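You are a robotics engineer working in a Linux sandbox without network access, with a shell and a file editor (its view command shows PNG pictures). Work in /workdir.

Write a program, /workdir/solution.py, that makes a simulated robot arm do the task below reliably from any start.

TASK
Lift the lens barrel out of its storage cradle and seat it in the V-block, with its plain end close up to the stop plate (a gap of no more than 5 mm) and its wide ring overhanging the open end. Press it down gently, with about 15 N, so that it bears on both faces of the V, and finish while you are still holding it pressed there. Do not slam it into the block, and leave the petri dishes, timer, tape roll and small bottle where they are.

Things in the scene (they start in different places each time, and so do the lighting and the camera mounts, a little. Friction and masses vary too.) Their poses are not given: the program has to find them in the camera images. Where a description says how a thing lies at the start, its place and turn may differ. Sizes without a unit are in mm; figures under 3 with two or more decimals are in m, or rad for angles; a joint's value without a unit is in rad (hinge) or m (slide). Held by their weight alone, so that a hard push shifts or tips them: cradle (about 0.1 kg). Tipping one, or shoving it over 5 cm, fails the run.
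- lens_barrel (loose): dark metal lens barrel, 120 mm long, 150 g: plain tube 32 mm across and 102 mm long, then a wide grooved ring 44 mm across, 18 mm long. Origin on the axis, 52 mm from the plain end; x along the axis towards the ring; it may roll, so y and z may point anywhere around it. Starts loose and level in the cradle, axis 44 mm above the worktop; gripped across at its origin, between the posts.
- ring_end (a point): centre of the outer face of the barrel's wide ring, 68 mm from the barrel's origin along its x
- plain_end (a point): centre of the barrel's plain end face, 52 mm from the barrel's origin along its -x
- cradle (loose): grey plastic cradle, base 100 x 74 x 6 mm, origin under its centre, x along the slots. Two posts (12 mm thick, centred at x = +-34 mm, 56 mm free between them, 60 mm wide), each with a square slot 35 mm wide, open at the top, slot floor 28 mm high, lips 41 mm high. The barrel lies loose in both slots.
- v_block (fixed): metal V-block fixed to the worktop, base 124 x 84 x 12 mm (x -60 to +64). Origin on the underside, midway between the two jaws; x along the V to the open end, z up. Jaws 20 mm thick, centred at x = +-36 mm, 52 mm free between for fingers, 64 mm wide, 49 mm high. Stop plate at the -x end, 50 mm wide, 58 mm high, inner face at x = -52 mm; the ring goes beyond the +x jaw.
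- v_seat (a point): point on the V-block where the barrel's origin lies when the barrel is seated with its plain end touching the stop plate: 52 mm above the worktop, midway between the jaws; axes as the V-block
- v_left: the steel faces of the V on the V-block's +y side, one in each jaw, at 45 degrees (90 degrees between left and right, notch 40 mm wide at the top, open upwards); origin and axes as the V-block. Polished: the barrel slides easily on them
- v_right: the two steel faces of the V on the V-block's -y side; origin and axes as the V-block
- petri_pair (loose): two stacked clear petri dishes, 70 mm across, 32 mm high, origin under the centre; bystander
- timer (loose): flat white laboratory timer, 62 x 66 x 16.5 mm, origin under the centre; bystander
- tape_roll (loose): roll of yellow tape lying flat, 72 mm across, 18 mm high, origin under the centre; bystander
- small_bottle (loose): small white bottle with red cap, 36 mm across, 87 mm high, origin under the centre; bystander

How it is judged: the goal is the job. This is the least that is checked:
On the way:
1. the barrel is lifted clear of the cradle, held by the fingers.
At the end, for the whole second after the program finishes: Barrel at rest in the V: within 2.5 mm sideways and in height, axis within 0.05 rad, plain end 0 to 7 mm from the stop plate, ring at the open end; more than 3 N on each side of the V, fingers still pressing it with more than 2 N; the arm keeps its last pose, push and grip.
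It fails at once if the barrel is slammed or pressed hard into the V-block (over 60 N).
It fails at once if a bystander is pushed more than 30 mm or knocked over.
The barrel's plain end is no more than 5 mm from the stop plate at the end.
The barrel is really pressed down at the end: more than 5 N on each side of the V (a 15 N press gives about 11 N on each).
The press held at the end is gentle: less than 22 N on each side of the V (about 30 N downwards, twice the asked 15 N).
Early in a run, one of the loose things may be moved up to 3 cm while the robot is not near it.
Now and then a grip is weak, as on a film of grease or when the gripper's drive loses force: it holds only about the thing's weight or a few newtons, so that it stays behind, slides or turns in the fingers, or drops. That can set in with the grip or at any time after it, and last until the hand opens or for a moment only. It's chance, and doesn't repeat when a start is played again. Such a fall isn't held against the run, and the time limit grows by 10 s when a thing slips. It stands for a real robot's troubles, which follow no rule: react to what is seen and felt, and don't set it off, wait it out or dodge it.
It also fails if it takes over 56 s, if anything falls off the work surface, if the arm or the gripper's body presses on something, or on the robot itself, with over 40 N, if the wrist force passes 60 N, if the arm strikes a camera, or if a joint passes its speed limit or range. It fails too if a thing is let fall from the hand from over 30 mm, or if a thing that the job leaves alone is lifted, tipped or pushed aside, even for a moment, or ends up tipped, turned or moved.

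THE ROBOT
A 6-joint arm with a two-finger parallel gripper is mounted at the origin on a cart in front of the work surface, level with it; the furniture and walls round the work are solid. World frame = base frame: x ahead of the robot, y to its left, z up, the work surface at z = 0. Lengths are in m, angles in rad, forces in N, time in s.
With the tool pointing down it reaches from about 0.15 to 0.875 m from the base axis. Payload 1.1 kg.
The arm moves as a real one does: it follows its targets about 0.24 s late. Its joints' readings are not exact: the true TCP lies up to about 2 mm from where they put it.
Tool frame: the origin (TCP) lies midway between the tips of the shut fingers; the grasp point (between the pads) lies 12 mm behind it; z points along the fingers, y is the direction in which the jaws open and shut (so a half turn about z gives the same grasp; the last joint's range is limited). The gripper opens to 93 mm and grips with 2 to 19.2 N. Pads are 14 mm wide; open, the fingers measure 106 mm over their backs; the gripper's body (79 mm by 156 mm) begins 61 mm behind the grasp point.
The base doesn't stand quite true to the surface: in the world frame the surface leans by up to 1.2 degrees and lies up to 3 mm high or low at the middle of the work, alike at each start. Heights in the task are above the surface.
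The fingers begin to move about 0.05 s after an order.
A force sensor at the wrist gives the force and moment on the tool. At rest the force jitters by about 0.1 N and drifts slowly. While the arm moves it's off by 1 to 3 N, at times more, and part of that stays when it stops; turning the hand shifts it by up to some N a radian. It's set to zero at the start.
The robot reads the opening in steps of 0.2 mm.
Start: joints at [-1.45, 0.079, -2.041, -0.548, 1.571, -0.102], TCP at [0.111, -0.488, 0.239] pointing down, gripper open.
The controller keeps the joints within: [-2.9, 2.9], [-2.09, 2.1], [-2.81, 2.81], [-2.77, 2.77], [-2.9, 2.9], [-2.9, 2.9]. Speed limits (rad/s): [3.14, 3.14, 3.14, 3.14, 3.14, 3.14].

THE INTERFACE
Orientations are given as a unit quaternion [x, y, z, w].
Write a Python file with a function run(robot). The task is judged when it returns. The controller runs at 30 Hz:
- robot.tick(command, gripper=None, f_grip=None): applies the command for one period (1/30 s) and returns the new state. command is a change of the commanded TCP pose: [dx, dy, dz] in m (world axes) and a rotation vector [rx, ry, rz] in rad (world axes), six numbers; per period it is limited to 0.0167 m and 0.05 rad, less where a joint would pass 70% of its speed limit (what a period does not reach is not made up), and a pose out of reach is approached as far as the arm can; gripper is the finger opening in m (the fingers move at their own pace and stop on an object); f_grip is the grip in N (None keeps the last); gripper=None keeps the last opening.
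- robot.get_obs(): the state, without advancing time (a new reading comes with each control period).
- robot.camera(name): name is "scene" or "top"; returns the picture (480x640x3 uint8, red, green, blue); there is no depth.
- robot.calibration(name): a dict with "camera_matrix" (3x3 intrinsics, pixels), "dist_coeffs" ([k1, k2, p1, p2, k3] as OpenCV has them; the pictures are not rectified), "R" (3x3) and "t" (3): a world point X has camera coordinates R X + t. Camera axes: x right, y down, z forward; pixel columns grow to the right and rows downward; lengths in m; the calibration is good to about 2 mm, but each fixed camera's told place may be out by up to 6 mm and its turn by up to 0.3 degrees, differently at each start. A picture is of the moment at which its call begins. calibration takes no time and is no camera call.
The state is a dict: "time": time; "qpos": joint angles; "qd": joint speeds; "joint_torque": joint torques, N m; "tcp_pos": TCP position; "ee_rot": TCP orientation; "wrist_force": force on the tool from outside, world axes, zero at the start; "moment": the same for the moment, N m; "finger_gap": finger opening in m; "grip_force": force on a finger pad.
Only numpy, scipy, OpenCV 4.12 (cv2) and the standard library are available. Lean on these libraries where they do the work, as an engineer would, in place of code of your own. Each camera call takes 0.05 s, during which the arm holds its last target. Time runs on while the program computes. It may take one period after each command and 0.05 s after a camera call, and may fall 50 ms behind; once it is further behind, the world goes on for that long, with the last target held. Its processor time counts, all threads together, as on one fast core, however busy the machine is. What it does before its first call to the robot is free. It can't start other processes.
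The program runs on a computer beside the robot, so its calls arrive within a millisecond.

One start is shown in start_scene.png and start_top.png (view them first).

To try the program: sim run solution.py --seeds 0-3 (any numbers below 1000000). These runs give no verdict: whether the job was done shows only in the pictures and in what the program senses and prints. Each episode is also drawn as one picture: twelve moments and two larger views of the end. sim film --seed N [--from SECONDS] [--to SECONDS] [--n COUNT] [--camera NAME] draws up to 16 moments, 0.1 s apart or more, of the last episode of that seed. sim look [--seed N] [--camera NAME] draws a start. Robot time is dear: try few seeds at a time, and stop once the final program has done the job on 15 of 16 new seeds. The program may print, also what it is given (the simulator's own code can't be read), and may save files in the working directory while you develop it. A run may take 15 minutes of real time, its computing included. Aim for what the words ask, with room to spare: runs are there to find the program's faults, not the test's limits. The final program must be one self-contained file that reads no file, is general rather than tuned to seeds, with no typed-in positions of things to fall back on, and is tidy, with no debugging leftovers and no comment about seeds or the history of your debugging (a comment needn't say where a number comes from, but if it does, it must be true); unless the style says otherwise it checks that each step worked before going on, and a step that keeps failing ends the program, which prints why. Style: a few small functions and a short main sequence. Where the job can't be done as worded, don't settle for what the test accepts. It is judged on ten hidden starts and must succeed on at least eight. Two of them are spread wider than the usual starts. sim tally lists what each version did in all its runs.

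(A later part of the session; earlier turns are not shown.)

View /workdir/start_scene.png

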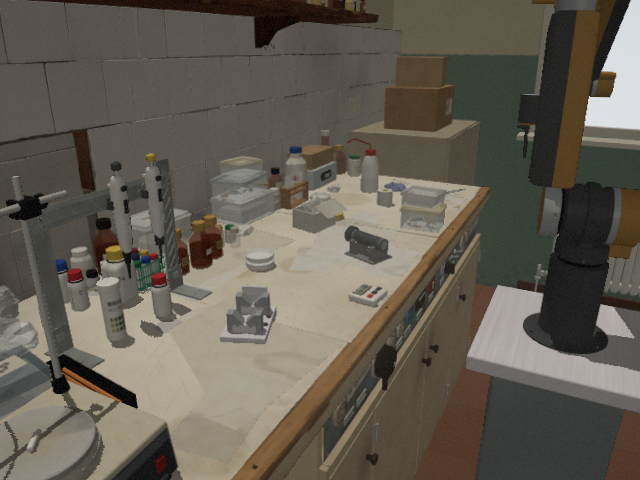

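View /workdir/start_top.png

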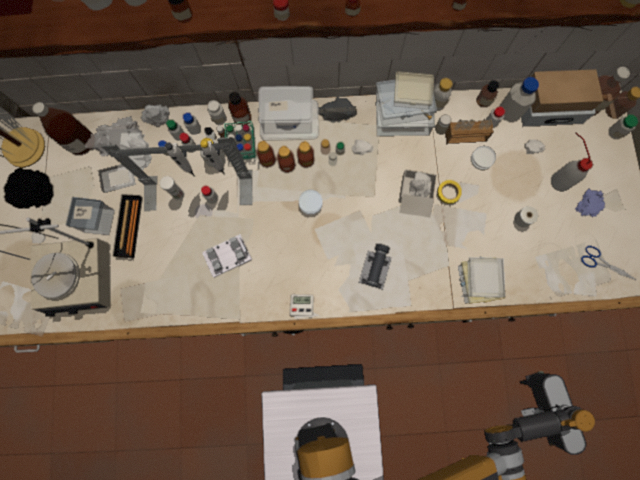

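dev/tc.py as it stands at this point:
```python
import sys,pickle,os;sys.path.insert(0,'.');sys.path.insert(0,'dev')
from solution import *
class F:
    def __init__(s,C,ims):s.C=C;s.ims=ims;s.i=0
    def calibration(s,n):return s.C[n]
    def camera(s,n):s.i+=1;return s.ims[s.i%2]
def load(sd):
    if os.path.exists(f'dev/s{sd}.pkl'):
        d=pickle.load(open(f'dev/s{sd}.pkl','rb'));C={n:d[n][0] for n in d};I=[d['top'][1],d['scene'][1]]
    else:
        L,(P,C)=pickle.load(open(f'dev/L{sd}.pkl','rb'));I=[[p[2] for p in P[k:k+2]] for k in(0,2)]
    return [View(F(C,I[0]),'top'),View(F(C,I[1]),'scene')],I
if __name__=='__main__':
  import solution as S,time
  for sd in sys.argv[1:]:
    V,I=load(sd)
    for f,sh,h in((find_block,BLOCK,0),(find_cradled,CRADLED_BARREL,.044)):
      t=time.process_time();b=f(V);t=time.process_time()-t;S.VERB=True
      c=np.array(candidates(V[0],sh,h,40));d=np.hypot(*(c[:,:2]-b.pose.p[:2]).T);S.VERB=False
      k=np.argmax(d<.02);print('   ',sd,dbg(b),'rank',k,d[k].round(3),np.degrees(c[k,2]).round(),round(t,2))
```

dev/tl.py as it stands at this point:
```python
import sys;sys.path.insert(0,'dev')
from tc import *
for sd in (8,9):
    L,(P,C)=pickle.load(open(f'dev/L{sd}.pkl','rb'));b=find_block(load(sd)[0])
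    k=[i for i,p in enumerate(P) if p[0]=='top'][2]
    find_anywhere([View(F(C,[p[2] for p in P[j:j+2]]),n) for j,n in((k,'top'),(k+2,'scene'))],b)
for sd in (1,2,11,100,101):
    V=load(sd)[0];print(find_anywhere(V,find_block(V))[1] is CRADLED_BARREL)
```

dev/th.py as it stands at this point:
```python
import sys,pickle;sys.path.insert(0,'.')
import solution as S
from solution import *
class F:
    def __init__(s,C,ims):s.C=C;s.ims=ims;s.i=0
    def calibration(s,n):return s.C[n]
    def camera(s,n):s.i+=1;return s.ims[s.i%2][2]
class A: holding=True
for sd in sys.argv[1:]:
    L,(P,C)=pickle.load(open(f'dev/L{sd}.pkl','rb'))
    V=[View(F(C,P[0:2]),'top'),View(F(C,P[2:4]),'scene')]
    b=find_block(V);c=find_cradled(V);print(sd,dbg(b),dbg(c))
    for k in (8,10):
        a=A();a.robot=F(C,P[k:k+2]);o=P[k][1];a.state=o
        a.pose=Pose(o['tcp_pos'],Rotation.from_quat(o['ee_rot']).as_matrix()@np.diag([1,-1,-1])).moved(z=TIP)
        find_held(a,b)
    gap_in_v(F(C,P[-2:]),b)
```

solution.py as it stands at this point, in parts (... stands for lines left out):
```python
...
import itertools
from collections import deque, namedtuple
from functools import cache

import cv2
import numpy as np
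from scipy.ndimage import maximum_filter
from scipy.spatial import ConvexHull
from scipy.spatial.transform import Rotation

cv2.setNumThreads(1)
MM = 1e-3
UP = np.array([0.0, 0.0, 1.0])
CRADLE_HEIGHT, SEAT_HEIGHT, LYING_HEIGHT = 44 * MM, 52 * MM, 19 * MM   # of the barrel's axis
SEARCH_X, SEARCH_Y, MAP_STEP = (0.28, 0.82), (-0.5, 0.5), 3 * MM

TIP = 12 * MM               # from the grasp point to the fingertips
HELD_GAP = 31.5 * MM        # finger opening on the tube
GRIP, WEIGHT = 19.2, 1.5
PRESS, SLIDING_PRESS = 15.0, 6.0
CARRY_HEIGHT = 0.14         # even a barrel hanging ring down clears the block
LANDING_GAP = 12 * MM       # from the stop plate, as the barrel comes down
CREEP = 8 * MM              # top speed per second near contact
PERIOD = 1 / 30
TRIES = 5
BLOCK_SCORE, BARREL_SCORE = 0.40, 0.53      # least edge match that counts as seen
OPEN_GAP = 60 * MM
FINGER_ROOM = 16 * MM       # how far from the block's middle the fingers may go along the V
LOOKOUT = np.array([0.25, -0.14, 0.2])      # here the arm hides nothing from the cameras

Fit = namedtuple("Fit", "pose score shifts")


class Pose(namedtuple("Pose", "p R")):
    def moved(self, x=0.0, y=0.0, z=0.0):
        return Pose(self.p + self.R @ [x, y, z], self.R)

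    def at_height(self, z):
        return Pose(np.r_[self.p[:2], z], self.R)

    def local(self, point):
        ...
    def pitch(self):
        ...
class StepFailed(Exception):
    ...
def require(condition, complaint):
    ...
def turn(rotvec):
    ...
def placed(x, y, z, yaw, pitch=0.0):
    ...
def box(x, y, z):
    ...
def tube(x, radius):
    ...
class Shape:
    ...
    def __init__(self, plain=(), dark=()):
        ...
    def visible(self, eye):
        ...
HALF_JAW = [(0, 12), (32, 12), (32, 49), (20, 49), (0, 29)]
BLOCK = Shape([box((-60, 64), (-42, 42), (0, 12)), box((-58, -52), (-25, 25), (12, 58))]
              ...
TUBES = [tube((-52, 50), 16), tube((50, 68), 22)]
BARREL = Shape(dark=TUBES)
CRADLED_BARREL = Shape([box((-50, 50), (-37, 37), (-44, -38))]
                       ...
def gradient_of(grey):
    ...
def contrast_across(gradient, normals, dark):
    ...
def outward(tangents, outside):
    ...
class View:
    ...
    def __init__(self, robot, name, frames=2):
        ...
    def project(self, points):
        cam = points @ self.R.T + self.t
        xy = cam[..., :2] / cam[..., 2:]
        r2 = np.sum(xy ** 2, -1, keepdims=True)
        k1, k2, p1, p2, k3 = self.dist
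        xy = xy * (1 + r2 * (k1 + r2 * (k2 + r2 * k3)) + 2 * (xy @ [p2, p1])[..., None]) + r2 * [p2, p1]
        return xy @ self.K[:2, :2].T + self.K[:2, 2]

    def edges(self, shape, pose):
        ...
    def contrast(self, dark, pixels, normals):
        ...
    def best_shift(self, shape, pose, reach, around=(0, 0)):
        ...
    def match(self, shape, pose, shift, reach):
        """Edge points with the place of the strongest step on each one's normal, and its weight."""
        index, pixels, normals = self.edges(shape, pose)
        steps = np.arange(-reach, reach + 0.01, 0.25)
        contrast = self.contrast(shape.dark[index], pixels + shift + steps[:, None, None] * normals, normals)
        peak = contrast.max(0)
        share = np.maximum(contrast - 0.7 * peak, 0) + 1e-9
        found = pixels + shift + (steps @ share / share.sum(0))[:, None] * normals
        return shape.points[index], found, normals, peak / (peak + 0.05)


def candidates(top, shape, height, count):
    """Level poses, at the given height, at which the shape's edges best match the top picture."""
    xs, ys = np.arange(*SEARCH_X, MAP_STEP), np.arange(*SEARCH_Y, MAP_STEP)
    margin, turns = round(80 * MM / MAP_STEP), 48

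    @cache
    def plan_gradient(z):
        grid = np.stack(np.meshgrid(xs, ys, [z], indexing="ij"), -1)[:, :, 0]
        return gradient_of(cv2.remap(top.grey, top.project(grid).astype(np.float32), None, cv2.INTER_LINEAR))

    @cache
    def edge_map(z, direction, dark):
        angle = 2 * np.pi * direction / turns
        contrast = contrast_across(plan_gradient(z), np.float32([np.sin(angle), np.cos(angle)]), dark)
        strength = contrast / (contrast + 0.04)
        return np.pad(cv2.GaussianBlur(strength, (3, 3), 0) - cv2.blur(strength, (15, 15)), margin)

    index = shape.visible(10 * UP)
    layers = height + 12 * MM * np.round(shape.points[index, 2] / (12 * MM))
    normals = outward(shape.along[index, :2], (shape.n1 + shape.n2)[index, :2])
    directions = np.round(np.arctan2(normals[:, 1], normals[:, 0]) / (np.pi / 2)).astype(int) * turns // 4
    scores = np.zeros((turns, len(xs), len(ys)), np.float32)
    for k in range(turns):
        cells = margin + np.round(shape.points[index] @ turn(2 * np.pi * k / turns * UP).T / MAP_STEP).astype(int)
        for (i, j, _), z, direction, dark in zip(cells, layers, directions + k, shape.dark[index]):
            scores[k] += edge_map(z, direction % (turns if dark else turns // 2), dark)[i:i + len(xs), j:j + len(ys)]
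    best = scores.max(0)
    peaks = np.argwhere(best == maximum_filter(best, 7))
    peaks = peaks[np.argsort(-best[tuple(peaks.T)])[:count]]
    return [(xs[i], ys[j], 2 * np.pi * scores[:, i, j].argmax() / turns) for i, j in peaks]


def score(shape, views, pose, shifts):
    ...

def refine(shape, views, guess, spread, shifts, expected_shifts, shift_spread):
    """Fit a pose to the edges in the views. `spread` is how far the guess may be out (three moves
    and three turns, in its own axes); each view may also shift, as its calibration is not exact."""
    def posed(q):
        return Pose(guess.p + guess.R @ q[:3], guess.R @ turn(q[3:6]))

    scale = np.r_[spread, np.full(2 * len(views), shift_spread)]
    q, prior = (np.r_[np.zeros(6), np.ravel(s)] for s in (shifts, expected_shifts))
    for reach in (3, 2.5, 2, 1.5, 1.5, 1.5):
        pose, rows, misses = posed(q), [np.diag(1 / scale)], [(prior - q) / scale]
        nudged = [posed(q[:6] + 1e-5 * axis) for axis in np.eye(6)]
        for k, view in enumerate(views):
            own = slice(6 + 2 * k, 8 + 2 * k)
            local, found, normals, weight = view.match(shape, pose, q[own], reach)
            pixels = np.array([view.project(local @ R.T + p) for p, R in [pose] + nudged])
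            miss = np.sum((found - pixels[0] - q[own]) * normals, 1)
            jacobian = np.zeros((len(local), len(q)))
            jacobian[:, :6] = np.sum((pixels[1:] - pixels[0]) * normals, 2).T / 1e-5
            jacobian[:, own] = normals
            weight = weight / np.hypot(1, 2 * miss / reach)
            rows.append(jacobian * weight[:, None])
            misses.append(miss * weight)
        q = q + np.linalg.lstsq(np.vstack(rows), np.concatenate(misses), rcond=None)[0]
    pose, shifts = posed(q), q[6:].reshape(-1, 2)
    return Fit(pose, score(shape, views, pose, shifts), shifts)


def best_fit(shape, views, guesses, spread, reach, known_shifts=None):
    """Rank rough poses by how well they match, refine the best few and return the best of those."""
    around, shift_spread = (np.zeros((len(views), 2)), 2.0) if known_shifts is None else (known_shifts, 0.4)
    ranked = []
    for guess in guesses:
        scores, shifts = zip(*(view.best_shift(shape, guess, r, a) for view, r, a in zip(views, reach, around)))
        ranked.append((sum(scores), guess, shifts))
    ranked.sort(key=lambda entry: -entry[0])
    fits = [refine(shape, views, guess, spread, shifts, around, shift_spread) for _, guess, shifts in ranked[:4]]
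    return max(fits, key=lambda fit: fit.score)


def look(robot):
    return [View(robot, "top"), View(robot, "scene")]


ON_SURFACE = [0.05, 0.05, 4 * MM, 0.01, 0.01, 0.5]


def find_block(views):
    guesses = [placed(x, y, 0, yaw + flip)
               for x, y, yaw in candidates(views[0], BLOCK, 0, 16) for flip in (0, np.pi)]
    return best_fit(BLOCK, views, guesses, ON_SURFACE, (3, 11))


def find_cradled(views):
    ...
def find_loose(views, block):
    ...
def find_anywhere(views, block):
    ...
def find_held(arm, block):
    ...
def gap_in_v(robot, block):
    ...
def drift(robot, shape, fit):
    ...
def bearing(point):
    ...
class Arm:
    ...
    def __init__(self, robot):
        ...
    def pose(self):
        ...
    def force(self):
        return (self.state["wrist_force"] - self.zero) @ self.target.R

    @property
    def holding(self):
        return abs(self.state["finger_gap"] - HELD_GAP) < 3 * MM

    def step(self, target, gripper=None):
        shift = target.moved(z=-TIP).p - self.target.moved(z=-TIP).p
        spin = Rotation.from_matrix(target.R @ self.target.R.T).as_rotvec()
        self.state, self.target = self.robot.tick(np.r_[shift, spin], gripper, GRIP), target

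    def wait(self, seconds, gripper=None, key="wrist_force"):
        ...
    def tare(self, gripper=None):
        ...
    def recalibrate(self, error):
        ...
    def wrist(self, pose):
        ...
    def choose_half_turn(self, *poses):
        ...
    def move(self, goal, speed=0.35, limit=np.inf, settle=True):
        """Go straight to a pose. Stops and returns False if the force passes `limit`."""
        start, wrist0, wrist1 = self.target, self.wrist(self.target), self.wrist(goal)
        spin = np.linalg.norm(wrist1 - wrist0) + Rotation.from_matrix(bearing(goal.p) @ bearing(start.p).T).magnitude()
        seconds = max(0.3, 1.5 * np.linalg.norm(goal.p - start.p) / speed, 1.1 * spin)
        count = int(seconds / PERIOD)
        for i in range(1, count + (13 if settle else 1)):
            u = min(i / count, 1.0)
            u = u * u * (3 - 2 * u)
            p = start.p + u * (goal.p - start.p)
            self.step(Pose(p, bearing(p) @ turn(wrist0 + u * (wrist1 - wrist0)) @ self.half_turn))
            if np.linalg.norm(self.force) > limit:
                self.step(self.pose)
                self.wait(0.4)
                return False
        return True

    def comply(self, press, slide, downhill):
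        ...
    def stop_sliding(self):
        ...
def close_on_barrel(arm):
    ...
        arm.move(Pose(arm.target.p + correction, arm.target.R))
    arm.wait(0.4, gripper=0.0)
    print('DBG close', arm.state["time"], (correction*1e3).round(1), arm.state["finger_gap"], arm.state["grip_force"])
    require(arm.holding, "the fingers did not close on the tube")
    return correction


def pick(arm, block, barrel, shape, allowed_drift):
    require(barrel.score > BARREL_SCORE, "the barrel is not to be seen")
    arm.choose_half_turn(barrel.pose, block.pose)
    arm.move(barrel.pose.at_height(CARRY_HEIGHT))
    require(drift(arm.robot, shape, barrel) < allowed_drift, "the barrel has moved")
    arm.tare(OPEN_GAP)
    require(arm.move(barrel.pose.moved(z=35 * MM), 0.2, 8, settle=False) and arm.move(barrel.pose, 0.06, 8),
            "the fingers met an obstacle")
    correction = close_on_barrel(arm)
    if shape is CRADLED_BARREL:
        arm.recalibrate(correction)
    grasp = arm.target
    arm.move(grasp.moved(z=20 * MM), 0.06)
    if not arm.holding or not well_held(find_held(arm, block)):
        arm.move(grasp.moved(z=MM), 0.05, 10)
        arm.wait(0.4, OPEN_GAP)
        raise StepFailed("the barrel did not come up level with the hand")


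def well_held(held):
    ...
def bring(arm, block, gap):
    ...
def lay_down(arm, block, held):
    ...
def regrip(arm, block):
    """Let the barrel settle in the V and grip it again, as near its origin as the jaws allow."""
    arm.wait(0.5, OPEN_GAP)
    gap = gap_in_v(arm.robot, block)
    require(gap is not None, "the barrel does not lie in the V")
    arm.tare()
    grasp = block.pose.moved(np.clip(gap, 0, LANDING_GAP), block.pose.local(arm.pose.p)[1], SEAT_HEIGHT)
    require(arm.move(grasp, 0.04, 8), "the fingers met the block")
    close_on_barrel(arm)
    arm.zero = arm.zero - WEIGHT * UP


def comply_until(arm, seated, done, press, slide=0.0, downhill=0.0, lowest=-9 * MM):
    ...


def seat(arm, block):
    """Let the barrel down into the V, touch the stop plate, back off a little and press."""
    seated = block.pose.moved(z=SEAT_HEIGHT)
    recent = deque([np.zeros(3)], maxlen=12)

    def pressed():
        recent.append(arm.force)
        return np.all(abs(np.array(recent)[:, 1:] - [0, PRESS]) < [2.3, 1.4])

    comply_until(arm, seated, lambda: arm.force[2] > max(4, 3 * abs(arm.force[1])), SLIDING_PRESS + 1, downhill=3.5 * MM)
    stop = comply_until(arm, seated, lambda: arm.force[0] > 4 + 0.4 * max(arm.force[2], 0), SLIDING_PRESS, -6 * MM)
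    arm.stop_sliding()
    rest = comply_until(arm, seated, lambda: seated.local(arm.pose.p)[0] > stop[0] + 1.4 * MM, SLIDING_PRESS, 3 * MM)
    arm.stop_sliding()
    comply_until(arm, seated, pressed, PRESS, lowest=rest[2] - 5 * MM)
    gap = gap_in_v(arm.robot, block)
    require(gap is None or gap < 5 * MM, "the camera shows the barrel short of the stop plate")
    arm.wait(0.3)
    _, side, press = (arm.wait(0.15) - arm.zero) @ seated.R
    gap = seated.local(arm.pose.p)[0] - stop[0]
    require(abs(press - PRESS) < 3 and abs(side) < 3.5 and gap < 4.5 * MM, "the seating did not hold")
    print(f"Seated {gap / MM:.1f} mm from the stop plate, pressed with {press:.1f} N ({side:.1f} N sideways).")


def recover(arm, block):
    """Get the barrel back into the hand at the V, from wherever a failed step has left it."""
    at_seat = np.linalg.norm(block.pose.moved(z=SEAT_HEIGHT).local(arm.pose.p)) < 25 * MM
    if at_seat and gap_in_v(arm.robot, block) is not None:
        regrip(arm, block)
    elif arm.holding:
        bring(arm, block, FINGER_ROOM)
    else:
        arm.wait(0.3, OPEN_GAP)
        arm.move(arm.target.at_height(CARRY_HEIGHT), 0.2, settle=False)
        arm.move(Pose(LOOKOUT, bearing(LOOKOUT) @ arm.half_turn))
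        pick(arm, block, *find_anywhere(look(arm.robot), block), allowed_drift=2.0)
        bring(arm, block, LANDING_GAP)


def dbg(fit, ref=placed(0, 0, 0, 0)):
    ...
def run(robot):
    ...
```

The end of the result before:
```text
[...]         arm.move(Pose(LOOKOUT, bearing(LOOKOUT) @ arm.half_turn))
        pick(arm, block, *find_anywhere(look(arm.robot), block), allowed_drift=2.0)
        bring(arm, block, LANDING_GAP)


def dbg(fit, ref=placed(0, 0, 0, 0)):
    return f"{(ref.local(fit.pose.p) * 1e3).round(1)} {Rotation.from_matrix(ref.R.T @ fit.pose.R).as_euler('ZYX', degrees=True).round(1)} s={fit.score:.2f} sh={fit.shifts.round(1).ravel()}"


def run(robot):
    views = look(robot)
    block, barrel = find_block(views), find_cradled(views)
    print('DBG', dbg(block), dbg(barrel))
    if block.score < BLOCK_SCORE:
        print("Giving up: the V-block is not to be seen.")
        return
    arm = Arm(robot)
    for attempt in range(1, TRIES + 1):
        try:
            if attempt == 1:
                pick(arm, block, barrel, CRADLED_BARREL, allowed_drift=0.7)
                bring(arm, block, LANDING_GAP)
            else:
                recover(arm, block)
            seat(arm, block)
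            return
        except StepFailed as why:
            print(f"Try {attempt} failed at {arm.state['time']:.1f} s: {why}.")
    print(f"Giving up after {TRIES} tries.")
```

```bash
cd /workdir; for s in 11 5 7 10 8 117; do echo seed $s; python3 - <<E
import pickle,numpy as np
from scipy.spatial.transform import Rotation as Ro
L,_=pickle.load(open('dev/L$s.pkl','rb'));L=[o for o in L if o['tag']=='close_on_barrel'][:40]
x=Ro.from_quat(L[0]['ee_rot']).as_matrix()[:,0];r=np.mean([o['moment'] for o in L[:4]],0)
print(' '.join(f"{o['finger_gap']*1e3:.0f}:{(o['moment']-r)@x*1e3:.0f}/{o['grip_force']:.2f}" for o in L[14:]))
E
done
```

```text
seed 11
52:1/0.00 51:2/0.00 50:7/0.00 49:-2/0.00 48:5/0.00 47:3/0.00 46:-4/0.00 45:-0/0.00 44:-3/0.00 43:4/0.00 42:3/0.00 41:4/0.00 40:-3/0.00 39:-4/0.00 38:9/0.00 37:1/0.00 36:5/0.00 35:6/0.00 34:34/0.08 33:12/0.04 31:-11/12.29 31:-22/19.19 31:-18/19.19 31:-14/19.19 31:-9/19.19 31:-11/19.19
seed 5
52:4/0.00 51:6/0.00 50:-3/0.00 49:-2/0.00 48:1/0.00 47:7/0.00 46:-3/0.00 45:0/0.00 44:2/0.00 43:2/0.00 42:2/0.00 41:2/0.00 40:2/0.00 39:4/0.00 38:-0/0.00 37:-33/0.21 36:-3/0.05 36:5/0.00 35:-1/0.00 35:5/0.00 35:3/0.00 35:-32/0.09 35:10/0.00 35:12/0.00 35:16/0.00 35:5/0.00
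seed 7
52:1/0.00 51:2/0.00 50:-1/0.00 49:4/0.00 48:4/0.00 47:7/0.00 46:-2/0.00 45:2/0.00 44:5/0.00 43:1/0.00 42:3/0.00 41:7/0.00 40:-1/0.00 39:-4/0.00 38:1/0.00 37:0/0.00 36:-1/0.00 35:5/0.00 34:22/0.05 33:1/0.00 31:-50/13.51 31:18/19.16 31:10/19.16 31:19/19.16 31:13/19.16 31:12/19.16
seed 10
52:-3/0.00 51:-5/0.00 50:-3/0.00 49:-3/0.00 48:-5/0.00 47:-2/0.00 46:1/0.00 45:-5/0.00 44:1/0.00 43:-6/0.00 42:-2/0.00 41:2/0.00 40:-8/0.00 39:-0/0.00 38:-3/0.00 37:-3/0.00 36:-5/0.00 35:3/0.00 34:-3/0.00 33:-2/0.00 31:-38/12.08 31:-15/19.20 31:-7/19.20 31:-3/19.20 31:-12/19.20 31:-4/19.20
seed 8
52:8/0.00 51:-1/0.00 50:-3/0.00 49:0/0.00 48:-1/0.00 47:-5/0.00 46:-4/0.00 45:-1/0.00 44:-1/0.00 43:2/0.00 42:1/0.00 41:3/0.00 40:1/0.00 39:-2/0.00 38:1/0.00 37:5/0.00 36:2/0.00 35:0/0.00 34:20/0.03 33:-1/0.00 31:-139/12.06 31:10/19.20 31:7/19.20 31:-3/19.20 31:5/19.20 31:11/19.20
seed 117
52:-2/0.00 51:-3/0.00 50:7/0.00 49:3/0.00 48:1/0.00 47:-1/0.00 46:-2/0.00 45:-5/0.00 44:-5/0.00 43:-0/0.00 42:-7/0.00 41:2/0.00 40:-3/0.00 39:-6/0.00 38:-3/0.00 37:-5/0.00 36:1/0.00 35:-1/0.00 34:-4/0.00 33:-2/0.00 32:-112/2.98 32:-13/2.00 32:-7/2.00 32:-8/2.00 32:1/2.00 32:-7/2.00
```

```bash
cd /workdir; python3 - <<'E'
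s=open('solution.py').read()
def sub(a,b):
    global s
    assert a in s,a
    s=s.replace(a,b)
def cut(a,b,new):
    global s
    i=s.index(a);j=s.index(b,i);s=s[:i]+new+s[j:]
cut('        cam = points @','    def edges','''        seen = points.reshape(-1, 3) @ self.R.T + self.t
        pixels, _ = cv2.projectPoints(seen, np.zeros(3), np.zeros(3), self.K, self.dist)
        return pixels.reshape(*points.shape[:-1], 2)

''')
cut('        found = pixels + shift + (steps','def candidates','''        miss = steps @ share / share.sum(0)
        weight = peak / (peak + 0.05) / np.hypot(1, 2 * miss / reach)
        return shape.points[index], pixels + shift + miss[:, None] * normals, weight[:, None] * normals


''')
sub('''"""Edge points with the place of the strongest step on each one's normal, and its weight."""''','''"""Edge points, the pixel of the strongest step near each, and normals weighted by trust in it."""''')
cut('    scale = np.r_[spread','def best_fit','''    def residuals(q):
        p, R = posed(q)
        misses = [np.sum((view.project(points @ R.T + p) + shift - found) * normals, 1)
                  for view, shift, (points, found, normals) in zip(views, q[6:].reshape(-1, 2), matches)]
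        return np.concatenate([(q - prior) / scale, *misses])

    scale = np.r_[spread, np.full(2 * len(views), shift_spread)]
    q, prior = (np.r_[np.zeros(6), np.ravel(s)] for s in (shifts, expected_shifts))
    for reach in (3, 2.5, 2, 1.5, 1.5):
        matches = [view.match(shape, posed(q), shift, reach) for view, shift in zip(views, shifts)]
        q = least_squares(residuals, q, x_scale=scale, max_nfev=2).x
        shifts = q[6:].reshape(-1, 2)
    return Fit(posed(q), score(shape, views, posed(q), shifts), shifts)


''')
sub("from scipy.spatial import ConvexHull","from scipy.optimize import least_squares\nfrom scipy.spatial import ConvexHull")
cut('    def step(self','    def wait','''    def step(self, goal, gripper=None):
        """One period towards a pose, kept within what the controller takes so that the target stays known."""
        tip = self.target.moved(z=-TIP).p
        shift = goal.moved(z=-TIP).p - tip
        spin = Rotation.from_matrix(goal.R @ self.target.R.T).as_rotvec()
        command = np.r_[shift, spin] / max(1, np.linalg.norm(shift) / 0.016, np.linalg.norm(spin) / 0.048)
        self.state = self.robot.tick(command, gripper=gripper, f_grip=GRIP)
        self.target = Pose(tip + command[:3], turn(command[3:]) @ self.target.R).moved(z=TIP)

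''')
sub('''                self.step(self.pose)
                self.wait(0.4)
''','''                for here in [self.pose] * 12:
                    self.step(here)
''')
sub('''        spin = np.linalg.norm(wrist1 - wrist0) + Rotation.from_matrix(bearing(goal.p) @ bearing(start.p).T).magnitude()
        seconds = max(0.3, 1.5 * np.linalg.norm(goal.p - start.p) / speed, 1.1 * spin)''','''        swing = Rotation.from_matrix(bearing(goal.p) @ bearing(start.p).T).magnitude()
        seconds = max(0.3, 1.5 * np.linalg.norm(goal.p - start.p) / speed,
                      1.1 * (swing + np.linalg.norm(wrist1 - wrist0)))''')
cut('MM = 1e-3','Fit = namedtuple','''
MM = 1e-3
UP = np.array([0.0, 0.0, 1.0])
PERIOD = 1 / 30
TRIES = 5

CRADLE_HEIGHT, SEAT_HEIGHT, LYING_HEIGHT = 44 * MM, 52 * MM, 19 * MM    # of the barrel's axis
SEARCH_X, SEARCH_Y, MAP_STEP = (0.28, 0.82), (-0.5, 0.5), 3 * MM        # the area searched
ON_SURFACE = [0.05, 0.05, 4 * MM, 0.01, 0.01, 0.5]      # spread of a thing standing on the worktop
BLOCK_SCORE, BARREL_SCORE = 0.40, 0.53                  # least edge match that counts as seen

TIP = 12 * MM                               # from the grasp point to the fingertips
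OPEN_GAP, HELD_GAP = 60 * MM, 31.5 * MM     # finger opening around and on the tube
GRIP, WEIGHT = 19.2, 1.5                    # N; the weight is the barrel's
PRESS, CENTRING_PRESS, SLIDING_PRESS = 15.0, 7.0, 6.0
CARRY_HEIGHT = 0.14                         # even a barrel hanging ring down clears the block
LANDING_GAP = 12 * MM                       # from the stop plate, as the barrel comes down
FINGER_ROOM = 16 * MM                       # how far along the V the fingers may go from its middle
CREEP = 8 * MM                              # per second, top speed under force control
LOOKOUT = np.array([0.25, -0.14, 0.2])      # here the arm is out of the cameras' way

''')
sub('''ON_SURFACE = [0.05, 0.05, 4 * MM, 0.01, 0.01, 0.5]


def find_block''','def find_block')
sub('''    comply_until(arm, seated, lambda: arm.force[2] > max(4, 3 * abs(arm.force[1])), SLIDING_PRESS + 1, downhill=3.5 * MM)
    stop = comply_until(arm, seated, lambda: arm.force[0] > 4 + 0.4 * max(arm.force[2], 0), SLIDING_PRESS, -6 * MM)
    arm.stop_sliding()
    rest = comply_until(arm, seated, lambda: seated.local(arm.pose.p)[0] > stop[0] + 1.4 * MM, SLIDING_PRESS, 3 * MM)
''','''    comply_until(arm, seated, centred, CENTRING_PRESS, downhill=3.5 * MM)
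    stop = comply_until(arm, seated, at_stop, SLIDING_PRESS, slide=-6 * MM)
    arm.stop_sliding()
    rest = comply_until(arm, seated, lambda: backed_off() > 1.4 * MM, SLIDING_PRESS, slide=3 * MM)
''')
sub('''    def pressed():''','''    def centred():
        return arm.force[2] > max(4, 3 * abs(arm.force[1]))

    def at_stop():
        return arm.force[0] > 4 + 0.4 * max(arm.force[2], 0)

    def backed_off():
        return seated.local(arm.pose.p)[0] - stop[0]

    def pressed():''')
cut('    gap = gap_in_v(arm.robot, block)\n    require(gap is None','def recover','''    check_seated(arm, block, backed_off)


def check_seated(arm, block, felt_gap):
    """With the target left alone, the press must last and the gap be small by touch and by sight."""
    seen_gap = gap_in_v(arm.robot, block)
    require(seen_gap is None or seen_gap < 5 * MM, "the camera shows the barrel short of the stop plate")
    arm.wait(0.3)
    _, side, press = (arm.wait(0.15) - arm.zero) @ block.pose.R
    require(abs(press - PRESS) < 3 and abs(side) < 3.5 and felt_gap() < 4.5 * MM, "the seating did not hold")
    print(f"Seated {felt_gap() / MM:.1f} mm from the stop plate, pressed with {press:.1f} N "
          f"({side:.1f} N sideways).")


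''')
sub("def pick(arm, block, barrel, shape, allowed_drift):\n",'def pick(arm, block, barrel, shape, allowed_drift):\n    """Grip the barrel and lift it a little; put it back if it does not come up properly."""\n')
sub("    arm.zero = arm.zero - WEIGHT * UP","    arm.zero = arm.zero - WEIGHT * UP       # so that the force reads all that the V bears")
sub("        strength = contrast / (contrast + 0.04)\n        return np.pad","        strength = contrast / (contrast + 0.04)     # less its local mean, so that clutter scores low\n        return np.pad")
open('dev/src.py','w').write(s)
cut('def dbg(','def run(','')
s='\n'.join(l for l in s.split('\n') if 'DBG' not in l)
open('solution.py','w').write(s)
E
sed -i 's/^from solution import/from src import/' dev/tc.py dev/th.py; sed -i "s/import solution as S/import src as S/; s#sys.path.insert(0,'.')#sys.path.insert(0,'dev')#" dev/tc.py dev/th.py
OMP_NUM_THREADS=1 python3 dev/tc.py 0 1 2 11 105 110 117; python3 dev/tl.py; time python3 dev/th.py 11 117; awk 'length>120' solution.py; wc -l solution.py; python3 -m pyflakes solution.py
```

```text
    0 [534.  274.9  -3.7] [67.3  0.2  0.1] s=0.56 sh=[-1.6 -1.5  1.5  1.5] rank 0 0.007 68.0 1.17
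    0 [ 604.1 -177.8   39. ] [ 5.1 -0.1  0.1] s=0.64 sh=[-1.7 -1.4  1.7  1.5] rank 0 0.006 7.0 1.14
    1 [414.  267.   -1.1] [110.9  -0.6   0.3] s=0.59 sh=[-0.1  1.5 -0.6  1.4] rank 0 0.005 112.0 1.01
    1 [ 567.7 -199.6   38.9] [19.9 -0.2  0.2] s=0.68 sh=[-1.   1.1 -0.7  0.8] rank 0 0.004 22.0 1.04
    2 [508.8 213.6  -5.7] [70.9 -0.1  0. ] s=0.52 sh=[-0.5 -1.2  0.4  2.8] rank 0 0.005 68.0 1.15
    2 [ 616.9 -162.6   37.2] [-21.9  -0.1   0.2] s=0.65 sh=[-0.3 -1.   0.9  3. ] rank 0 0.002 338.0 1.12
    11 [ 5.248e+02  1.414e+02 -2.000e-01] [68.1 -0.2  0. ] s=0.46 sh=[ 1.   1.3 -1.2  0.2] rank 0 0.005 68.0 1.12
    11 [ 575.1 -191.3   41.9] [-33.1  -0.1   0. ] s=0.64 sh=[ 0.6  0.7 -0.7  0.6] rank 0 0.005 330.0 1.27
    105 [ 5.048e+02  2.929e+02 -2.000e-01] [90.4  0.2  0.1] s=0.61 sh=[-3.8 -0.6  1.3 -0.2] rank 0 0.014 90.0 1.3
    105 [ 514.7 -215.1   43.4] [11.5 -0.1  0.2] s=0.67 sh=[-2.8 -0.2  1.1 -1.8] rank 0 0.009 7.0 1.31
    110 [435.5 237.   -3. ] [78.  -0.2  0.1] s=0.49 sh=[-0.5  2.1 -1.4  1.1] rank 0 0.009 75.0 1.1
    110 [ 533.5 -246.7   40.6] [24.5 -0.5  0.1] s=0.65 sh=[-0.   1.2 -1.2  0.4] rank 0 0.005 22.0 1.29
    117 [632.3 283.1  -2.9] [83.9 -0.2  0.2] s=0.50 sh=[-1.3 -0.9  0.9  2. ] rank 5 0.003 82.0 1.24
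    117 [ 402.5 -317.6   40.8] [ 3.4 -0.3  0.1] s=0.65 sh=[-1.6 -0.1  0.3  1. ] rank 0 0.007 0.0 1.16
DBG anywhere 0.8146824699825521 [463.8   1.5  33.1] [42.9 -0.7  0.4] s=0.44 sh=[ 1.6  0.9 -1.3  4.8] [468.4  -5.3  18.3] [43.2 -2.   0. ] s=0.82 sh=[-0.8  2.  -0.8  0.3]
DBG anywhere 0.5058181018031214 [ 400.4 -430.    42.2] [-0.1  0.2  0.2] s=0.42 sh=[ 0.  -1.7  1.7  1.3] [607.2 243.4  15.7] [-51.   -2.2  -0. ] s=0.87 sh=[-1.2 -1.6  1.3  2.3]
DBG anywhere 0.7162156213885222 [ 567.7 -199.6   38.9] [19.9 -0.2  0.2] s=0.68 sh=[-1.   1.1 -0.7  0.8] [ 567.9 -197.8   41.1] [21.5 -1.2  0. ] s=0.70 sh=[-0.2  1.5 -0.6  1.3]
True
DBG anywhere 0.6923865823723654 [ 616.9 -162.6   37.2] [-21.9  -0.1   0.2] s=0.65 sh=[-0.3 -1.   0.9  3. ] [ 614.2 -179.9   28.7] [-20.7  -0.7  -0. ] s=0.59 sh=[ 0.1 -0.1 -0.7  2.6]
True
DBG anywhere 0.6362831150413875 [ 575.1 -191.3   41.9] [-33.1  -0.1   0. ] s=0.64 sh=[ 0.6  0.7 -0.7  0.6] [687.5 351.8  44.5] [42.8  1.2 -0. ] s=0.50 sh=[ 0.9  1.1 -1.   0.2]
True
DBG anywhere 0.7062945719360704 [ 424.5 -224.7   41.9] [ 6.8 -0.1 -0. ] s=0.67 sh=[-1.2  0.8 -0.2 -0.6] [ 423.3 -218.4   49.1] [ 6.8 -0.4  0. ] s=0.70 sh=[ 0.8  1.2 -0.4  1. ]
True
DBG anywhere 0.7295228600792564 [ 474.3 -184.3   41.8] [-7.7  0.1 -0.2] s=0.68 sh=[ 0.3  1.2 -1.1  0.6] [ 475.7 -183.3   44.8] [-9.3  0.8 -0. ] s=0.73 sh=[ 0.5  1.9 -1.3  1.4]
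True
11 [ 5.248e+02  1.414e+02 -2.000e-01] [68.1 -0.2  0. ] s=0.46 sh=[ 1.   1.3 -1.2  0.2] [ 575.1 -191.3   41.9] [-33.1  -0.1   0. ] s=0.64 sh=[ 0.6  0.7 -0.7  0.6]
DBG held 11.8417 [ 3.2 -0.  -4.1] [0.5 4.2 0. ] s=0.77 sh=[-1.2  0.3] | [ 2.2 -1.5 -4.4] [0.  5.9 0. ] s=0.78 sh=[-1.2  0.2]
DBG held 13.075 [ 3.4  0.5 -4.1] [0.5 4.3 0. ] s=0.72 sh=[-1.2  0.3] | [ 2.6 -0.8 -4.4] [-0.   6.1 -0. ] s=0.73 sh=[-1.2  0.2]
DBG in v [ 2.8 -0.3  0.1] [0.7 0.3 0. ] s=0.66 sh=[-1.2  0.1]
117 [632.3 283.1  -2.9] [83.9 -0.2  0.2] s=0.50 sh=[-1.3 -0.9  0.9  2. ] [ 402.5 -317.6   40.8] [ 3.4 -0.3  0.1] s=0.65 sh=[-1.6 -0.1  0.3  1. ]
DBG held 12.0833 [2.2 0.4 0.4] [ 0.  -0.1 -0. ] s=0.17 sh=[0.9 2. ] | [-23.2  -1.5  -8.5] [ -0.1 -20.1   0. ] s=0.25 sh=[1.  2.1]
DBG held 12.0833 [-2.3  1.4 -4.5] [0.  0.1 0. ] s=0.11 sh=[0.8 2.2] | [22.1  0.4 -4.2] [ 0.  17.2  0. ] s=0.31 sh=[0.8 2. ]
DBG in v [ 1.6 -0.1 -0.3] [ 0.9 -0.1 -0. ] s=0.66 sh=[0.8 2.1]
620 solution.py

real	0m6.814s
user	0m7.874s
sys	0m0.440s
```

```bash
cd /workdir; sim run solution.py --seeds 200-203; sim run solution.py --seeds 204-207
```

```text
seed 200: ran (24.58 s, 1.15 s of it while the program computed)
  peaks (forces smoothed over 0.04 s; joint_speed as a share of its limit): {'wrist_N': 13.52, 'joint_speed': 0.23}
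  printed:
    Seated 2.9 mm from the stop plate, pressed with 13.6 N (1.4 N sideways).
seed 201: ran (35.0 s, 1.53 s of it while the program computed)
  peaks (forces smoothed over 0.04 s; joint_speed as a share of its limit): {'wrist_N': 13.42, 'joint_speed': 0.27}
  printed:
    Try 1 failed at 22.2 s: the barrel slides in the fingers.
    Seated 2.3 mm from the stop plate, pressed with 13.3 N (0.7 N sideways).
seed 202: ran (25.31 s, 1.38 s of it while the program computed)
  peaks (forces smoothed over 0.04 s; joint_speed as a share of its limit): {'wrist_N': 18.15, 'joint_speed': 0.28}
  printed:
    Seated 2.0 mm from the stop plate, pressed with 13.6 N (0.9 N sideways).
seed 203: ran (24.77 s, 1.24 s of it while the program computed)
  peaks (forces smoothed over 0.04 s; joint_speed as a share of its limit): {'wrist_N': 14.71, 'joint_speed': 0.24}
  printed:
    Seated 2.5 mm from the stop plate, pressed with 13.7 N (1.3 N sideways).
seed 200 drawn, picture: /workdir/pics/film_60_200.png
seed 201 drawn, picture: /workdir/pics/film_60_201.png
seed 202 drawn, picture: /workdir/pics/film_60_202.png
seed 203 drawn, picture: /workdir/pics/film_60_203.png
4 run
seed 204: ran (26.97 s, 1.94 s of it while the program computed)
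  peaks (forces smoothed over 0.04 s; joint_speed as a share of its limit): {'wrist_N': 14.18, 'joint_speed': 0.25}
  printed:
    Seated 2.8 mm from the stop plate, pressed with 13.5 N (1.1 N sideways).
seed 205: ran (25.59 s, 1.09 s of it while the program computed)
  peaks (forces smoothed over 0.04 s; joint_speed as a share of its limit): {'wrist_N': 13.93, 'joint_speed': 0.23}
  printed:
    Seated 2.8 mm from the stop plate, pressed with 14.7 N (1.0 N sideways).
seed 206: ran (26.3 s, 1.7 s of it while the program computed)
  peaks (forces smoothed over 0.04 s; joint_speed as a share of its limit): {'wrist_N': 17.47, 'joint_speed': 0.22}
  printed:
    Seated 2.1 mm from the stop plate, pressed with 14.5 N (1.4 N sideways).
seed 207: ran (26.32 s, 1.52 s of it while the program computed)
  peaks (forces smoothed over 0.04 s; joint_speed as a share of its limit): {'wrist_N': 16.41, 'joint_speed': 0.3}
  printed:
    Seated 2.4 mm from the stop plate, pressed with 14.2 N (0.9 N sideways).
seed 204 drawn, picture: /workdir/pics/film_64_204.png
seed 205 drawn, picture: /workdir/pics/film_64_205.png
seed 206 drawn, picture: /workdir/pics/film_64_206.png
seed 207 drawn, picture: /workdir/pics/film_64_207.png
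4 run
```

View /workdir/pics/film_60_201.png

```bash
cd /workdir; sim run solution.py --seeds 208-211; sim run solution.py --seeds 212-215; sim tally | tail -4
```

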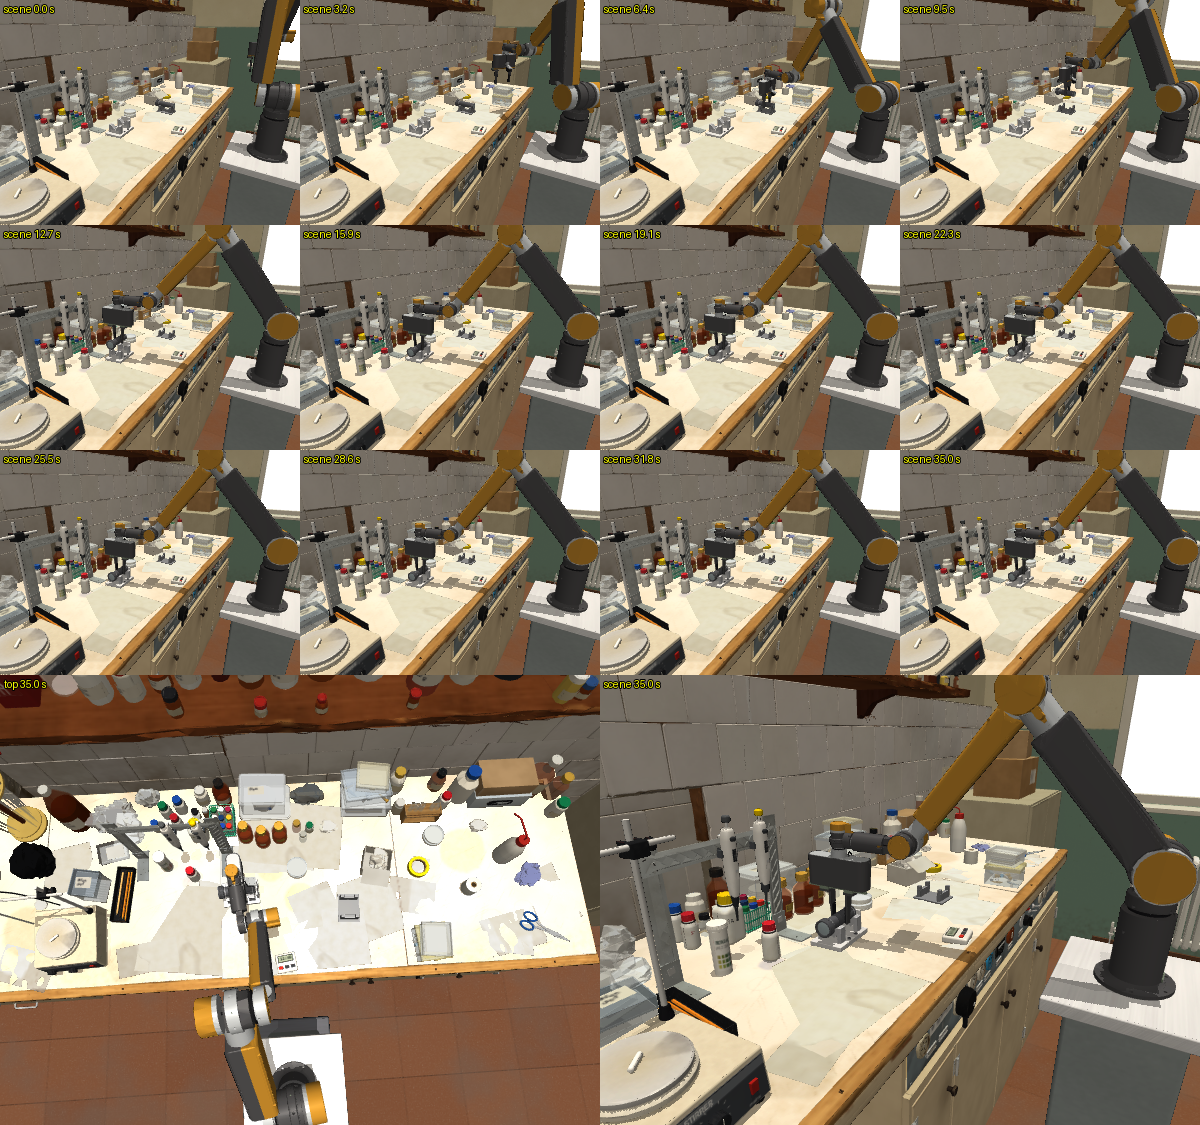

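```text
seed 208: ran (38.33 s, 2.39 s of it while the program computed)
  peaks (forces smoothed over 0.04 s; joint_speed as a share of its limit): {'wrist_N': 18.26, 'joint_speed': 0.32}
  printed:
    Try 1 failed at 10.8 s: the barrel did not come up level with the hand.
    Seated 2.0 mm from the stop plate, pressed with 14.2 N (1.3 N sideways).
seed 209: ran (25.26 s, 1.49 s of it while the program computed)
  peaks (forces smoothed over 0.04 s; joint_speed as a share of its limit): {'wrist_N': 14.75, 'joint_speed': 0.22}
  printed:
    Seated 2.5 mm from the stop plate, pressed with 13.4 N (0.9 N sideways).
seed 210: ran (26.27 s, 1.34 s of it while the program computed)
  peaks (forces smoothed over 0.04 s; joint_speed as a share of its limit): {'wrist_N': 14.86, 'joint_speed': 0.21}
  printed:
    Seated 2.2 mm from the stop plate, pressed with 14.3 N (0.8 N sideways).
seed 211: ran (26.49 s, 1.43 s of it while the program computed)
  peaks (forces smoothed over 0.04 s; joint_speed as a share of its limit): {'wrist_N': 15.52, 'joint_speed': 0.25}
  printed:
    Seated 2.1 mm from the stop plate, pressed with 14.8 N (1.4 N sideways).
seed 208 drawn, picture: /workdir/pics/film_68_208.png
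seed 209 drawn, picture: /workdir/pics/film_68_209.png
seed 210 drawn, picture: /workdir/pics/film_68_210.png
seed 211 drawn, picture: /workdir/pics/film_68_211.png
4 run
seed 212: ran (26.26 s, 2.23 s of it while the program computed)
  peaks (forces smoothed over 0.04 s; joint_speed as a share of its limit): {'wrist_N': 18.74, 'joint_speed': 0.22}
  printed:
    Seated 2.1 mm from the stop plate, pressed with 14.5 N (0.8 N sideways).
seed 213: ran (26.59 s, 1.49 s of it while the program computed)
  peaks (forces smoothed over 0.04 s; joint_speed as a share of its limit): {'wrist_N': 17.01, 'joint_speed': 0.25}
  printed:
    Seated 2.4 mm from the stop plate, pressed with 14.3 N (1.5 N sideways).
seed 214: ran (25.55 s, 1.35 s of it while the program computed)
  peaks (forces smoothed over 0.04 s; joint_speed as a share of its limit): {'wrist_N': 15.84, 'joint_speed': 0.24}
  printed:
    Seated 2.5 mm from the stop plate, pressed with 14.1 N (1.0 N sideways).
seed 215: ran (26.52 s, 1.36 s of it while the program computed)
  peaks (forces smoothed over 0.04 s; joint_speed as a share of its limit): {'wrist_N': 19.23, 'joint_speed': 0.21}
  printed:
    Seated 2.1 mm from the stop plate, pressed with 14.0 N (0.6 N sideways).
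seed 212 drawn, picture: /workdir/pics/film_72_212.png
seed 213 drawn, picture: /workdir/pics/film_72_213.png
seed 214 drawn, picture: /workdir/pics/film_72_214.png
seed 215 drawn, picture: /workdir/pics/film_72_215.png
4 run
version 15, dev/w.py: 1 runs, on seeds 5; peak wrist force 13 N, highest fall 0 mm, largest shift of a thing to be left alone 0 mm
version 16, dev/w.py: 1 runs, on seeds 11; peak wrist force 14 N, highest fall 0 mm, largest shift of a thing to be left alone 0 mm
version 17, dev/w.py: 2 runs, on seeds 5,11; peak wrist force 16 N, highest fall 0 mm, largest shift of a thing to be left alone 0 mm
version 18, solution.py as it stands: 16 runs, on seeds 200-215; peak wrist force 19 N, highest fall 0 mm, largest shift of a thing to be left alone 0 mm
```

```bash
cd /workdir; python3 - <<'E'
import cv2,glob,numpy as np
T=[]
for s in range(200,216):
    im=cv2.imread(glob.glob(f'pics/film_*_{s}.png')[0])[675:,600:]
    t=cv2.resize(im[185:375,130:360],(460,380),interpolation=cv2.INTER_CUBIC);cv2.putText(t,str(s),(5,25),0,.8,(0,255,255),2);T.append(t)
cv2.imwrite('dev/o.png',np.vstack([np.hstack(T[i:i+4]) for i in range(0,16,4)]))
E
sim tally; grep -n -i -E "dbg|seed|open\(" solution.py
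```

View /workdir/dev/o.png

```text
versions 1-6: 20 runs
version 7, dev/w.py: 1 runs, on seeds 8; peak wrist force 14 N, highest fall 93 mm, largest shift of a thing to be left alone 0 mm
version 8, dev/w.py: 2 runs, on seeds 3,9; peak wrist force 19 N, highest fall 28 mm, largest shift of a thing to be left alone 0 mm
version 9, dev/w.py: 1 runs, on seeds 9; peak wrist force 14 N, highest fall 37 mm, largest shift of a thing to be left alone 0 mm
version 10, dev/w.py: 1 runs, on seeds 10; peak wrist force 14 N, highest fall 0 mm, largest shift of a thing to be left alone 0 mm
version 11, dev/w.py: 1 runs, on seeds 11; peak wrist force 0 N, highest fall 0 mm, largest shift of a thing to be left alone 0 mm
version 12, dev/grab.py: 24 runs, on seeds 100-123; peak wrist force 0 N, highest fall 0 mm, largest shift of a thing to be left alone 0 mm
version 13, dev/w.py: 1 runs, on seeds 11; peak wrist force 16 N, highest fall 0 mm, largest shift of a thing to be left alone 0 mm
version 14, dev/w.py: 1 runs, on seeds 117; peak wrist force 16 N, highest fall 0 mm, largest shift of a thing to be left alone 0 mm
version 15, dev/w.py: 1 runs, on seeds 5; peak wrist force 13 N, highest fall 0 mm, largest shift of a thing to be left alone 0 mm
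version 16, dev/w.py: 1 runs, on seeds 11; peak wrist force 14 N, highest fall 0 mm, largest shift of a thing to be left alone 0 mm
version 17, dev/w.py: 2 runs, on seeds 5,11; peak wrist force 16 N, highest fall 0 mm, largest shift of a thing to be left alone 0 mm
version 18, solution.py as it stands: 16 runs, on seeds 200-215; peak wrist force 19 N, highest fall 0 mm, largest shift of a thing to be left alone 0 mm
```

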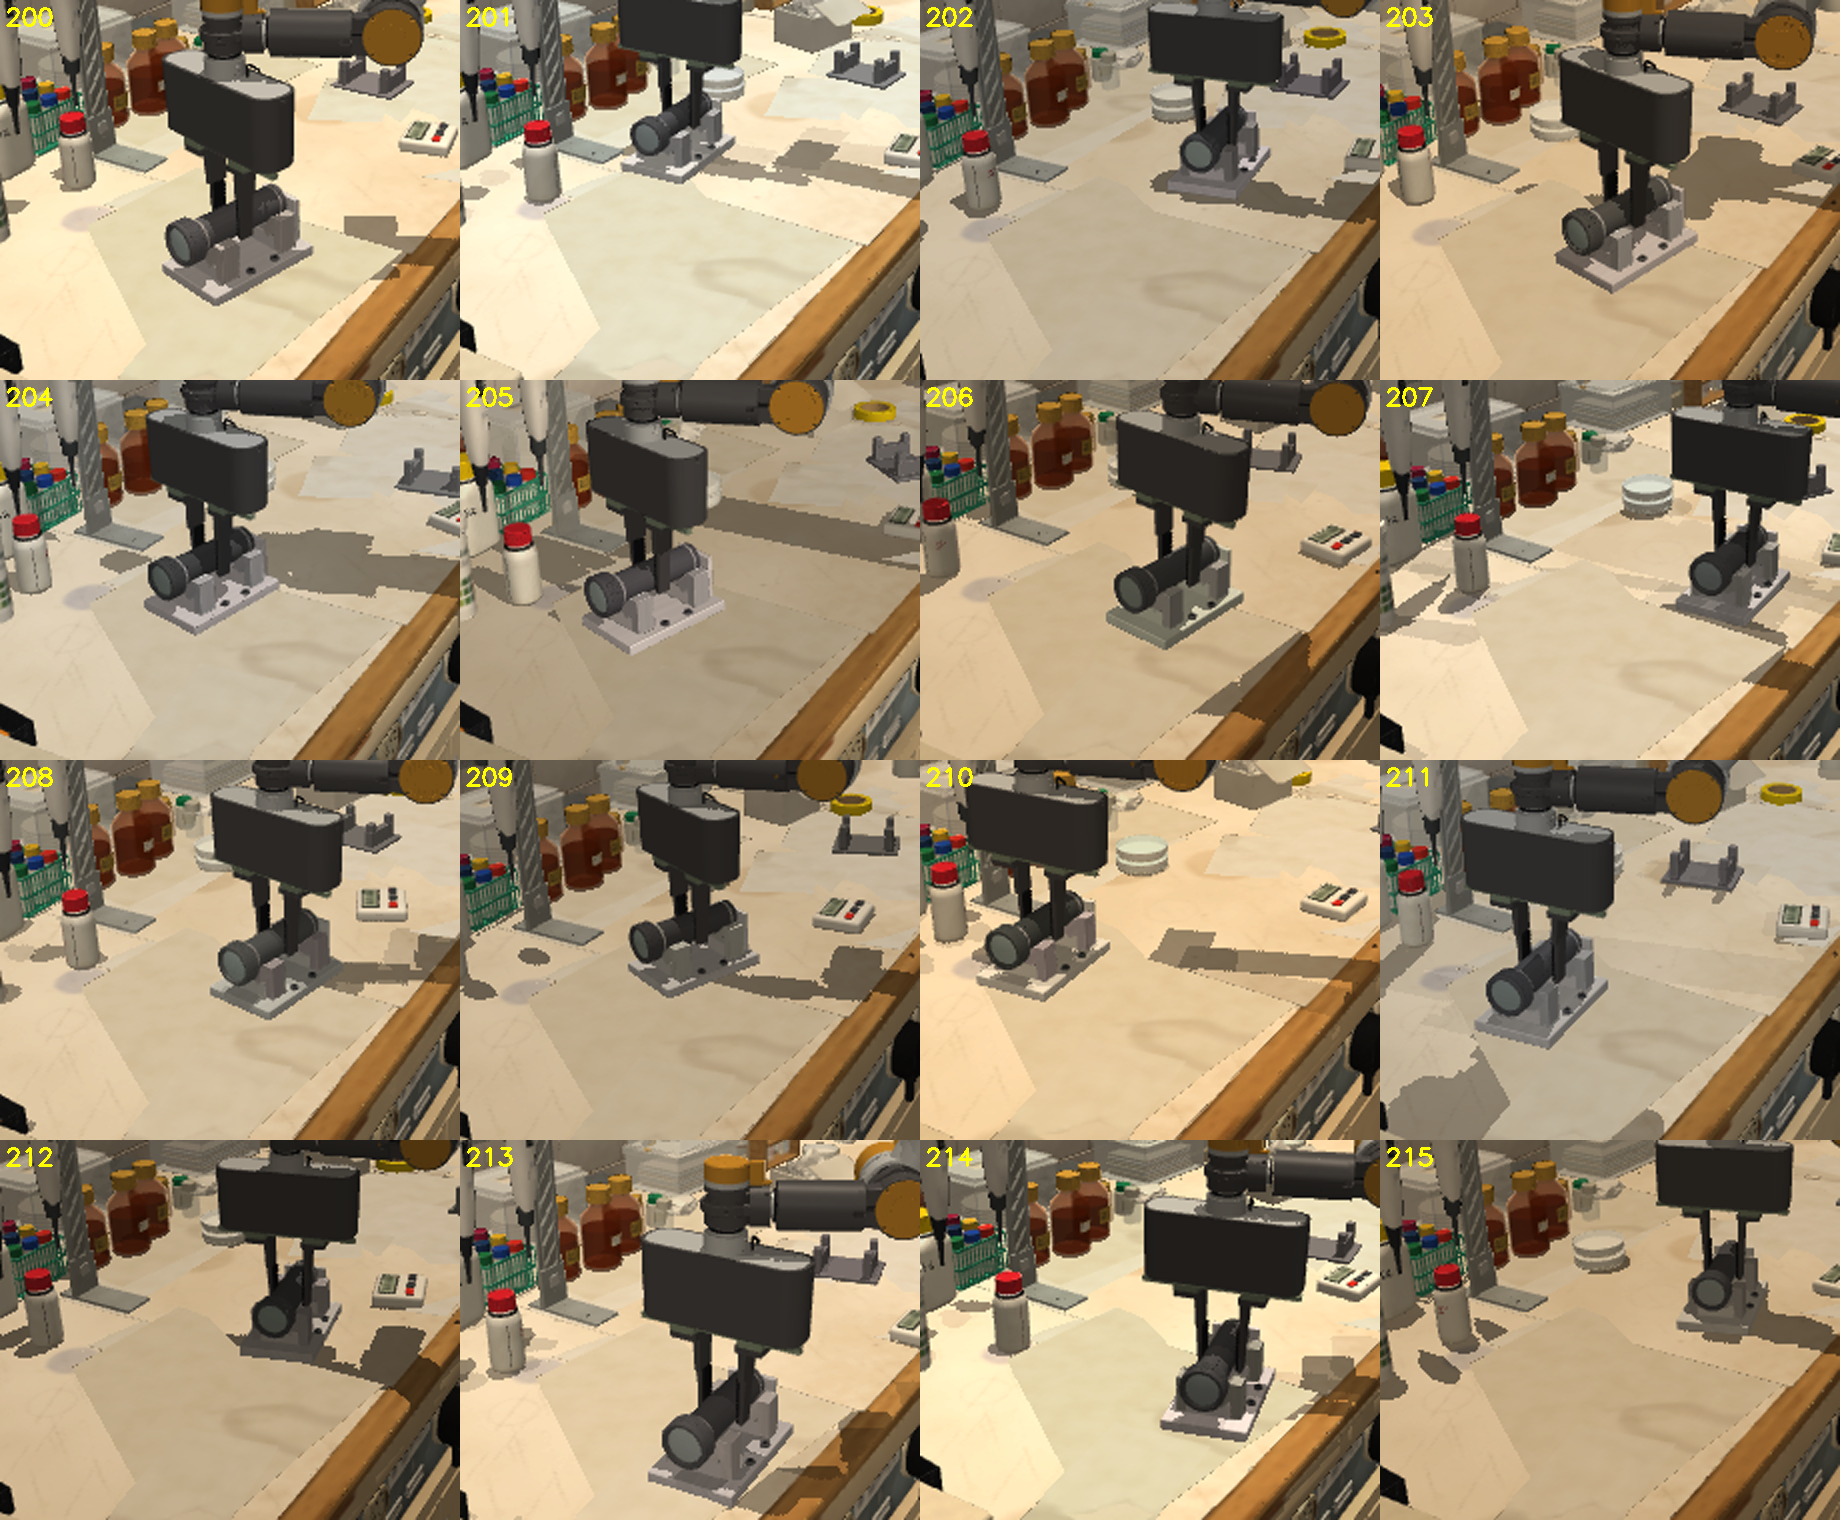

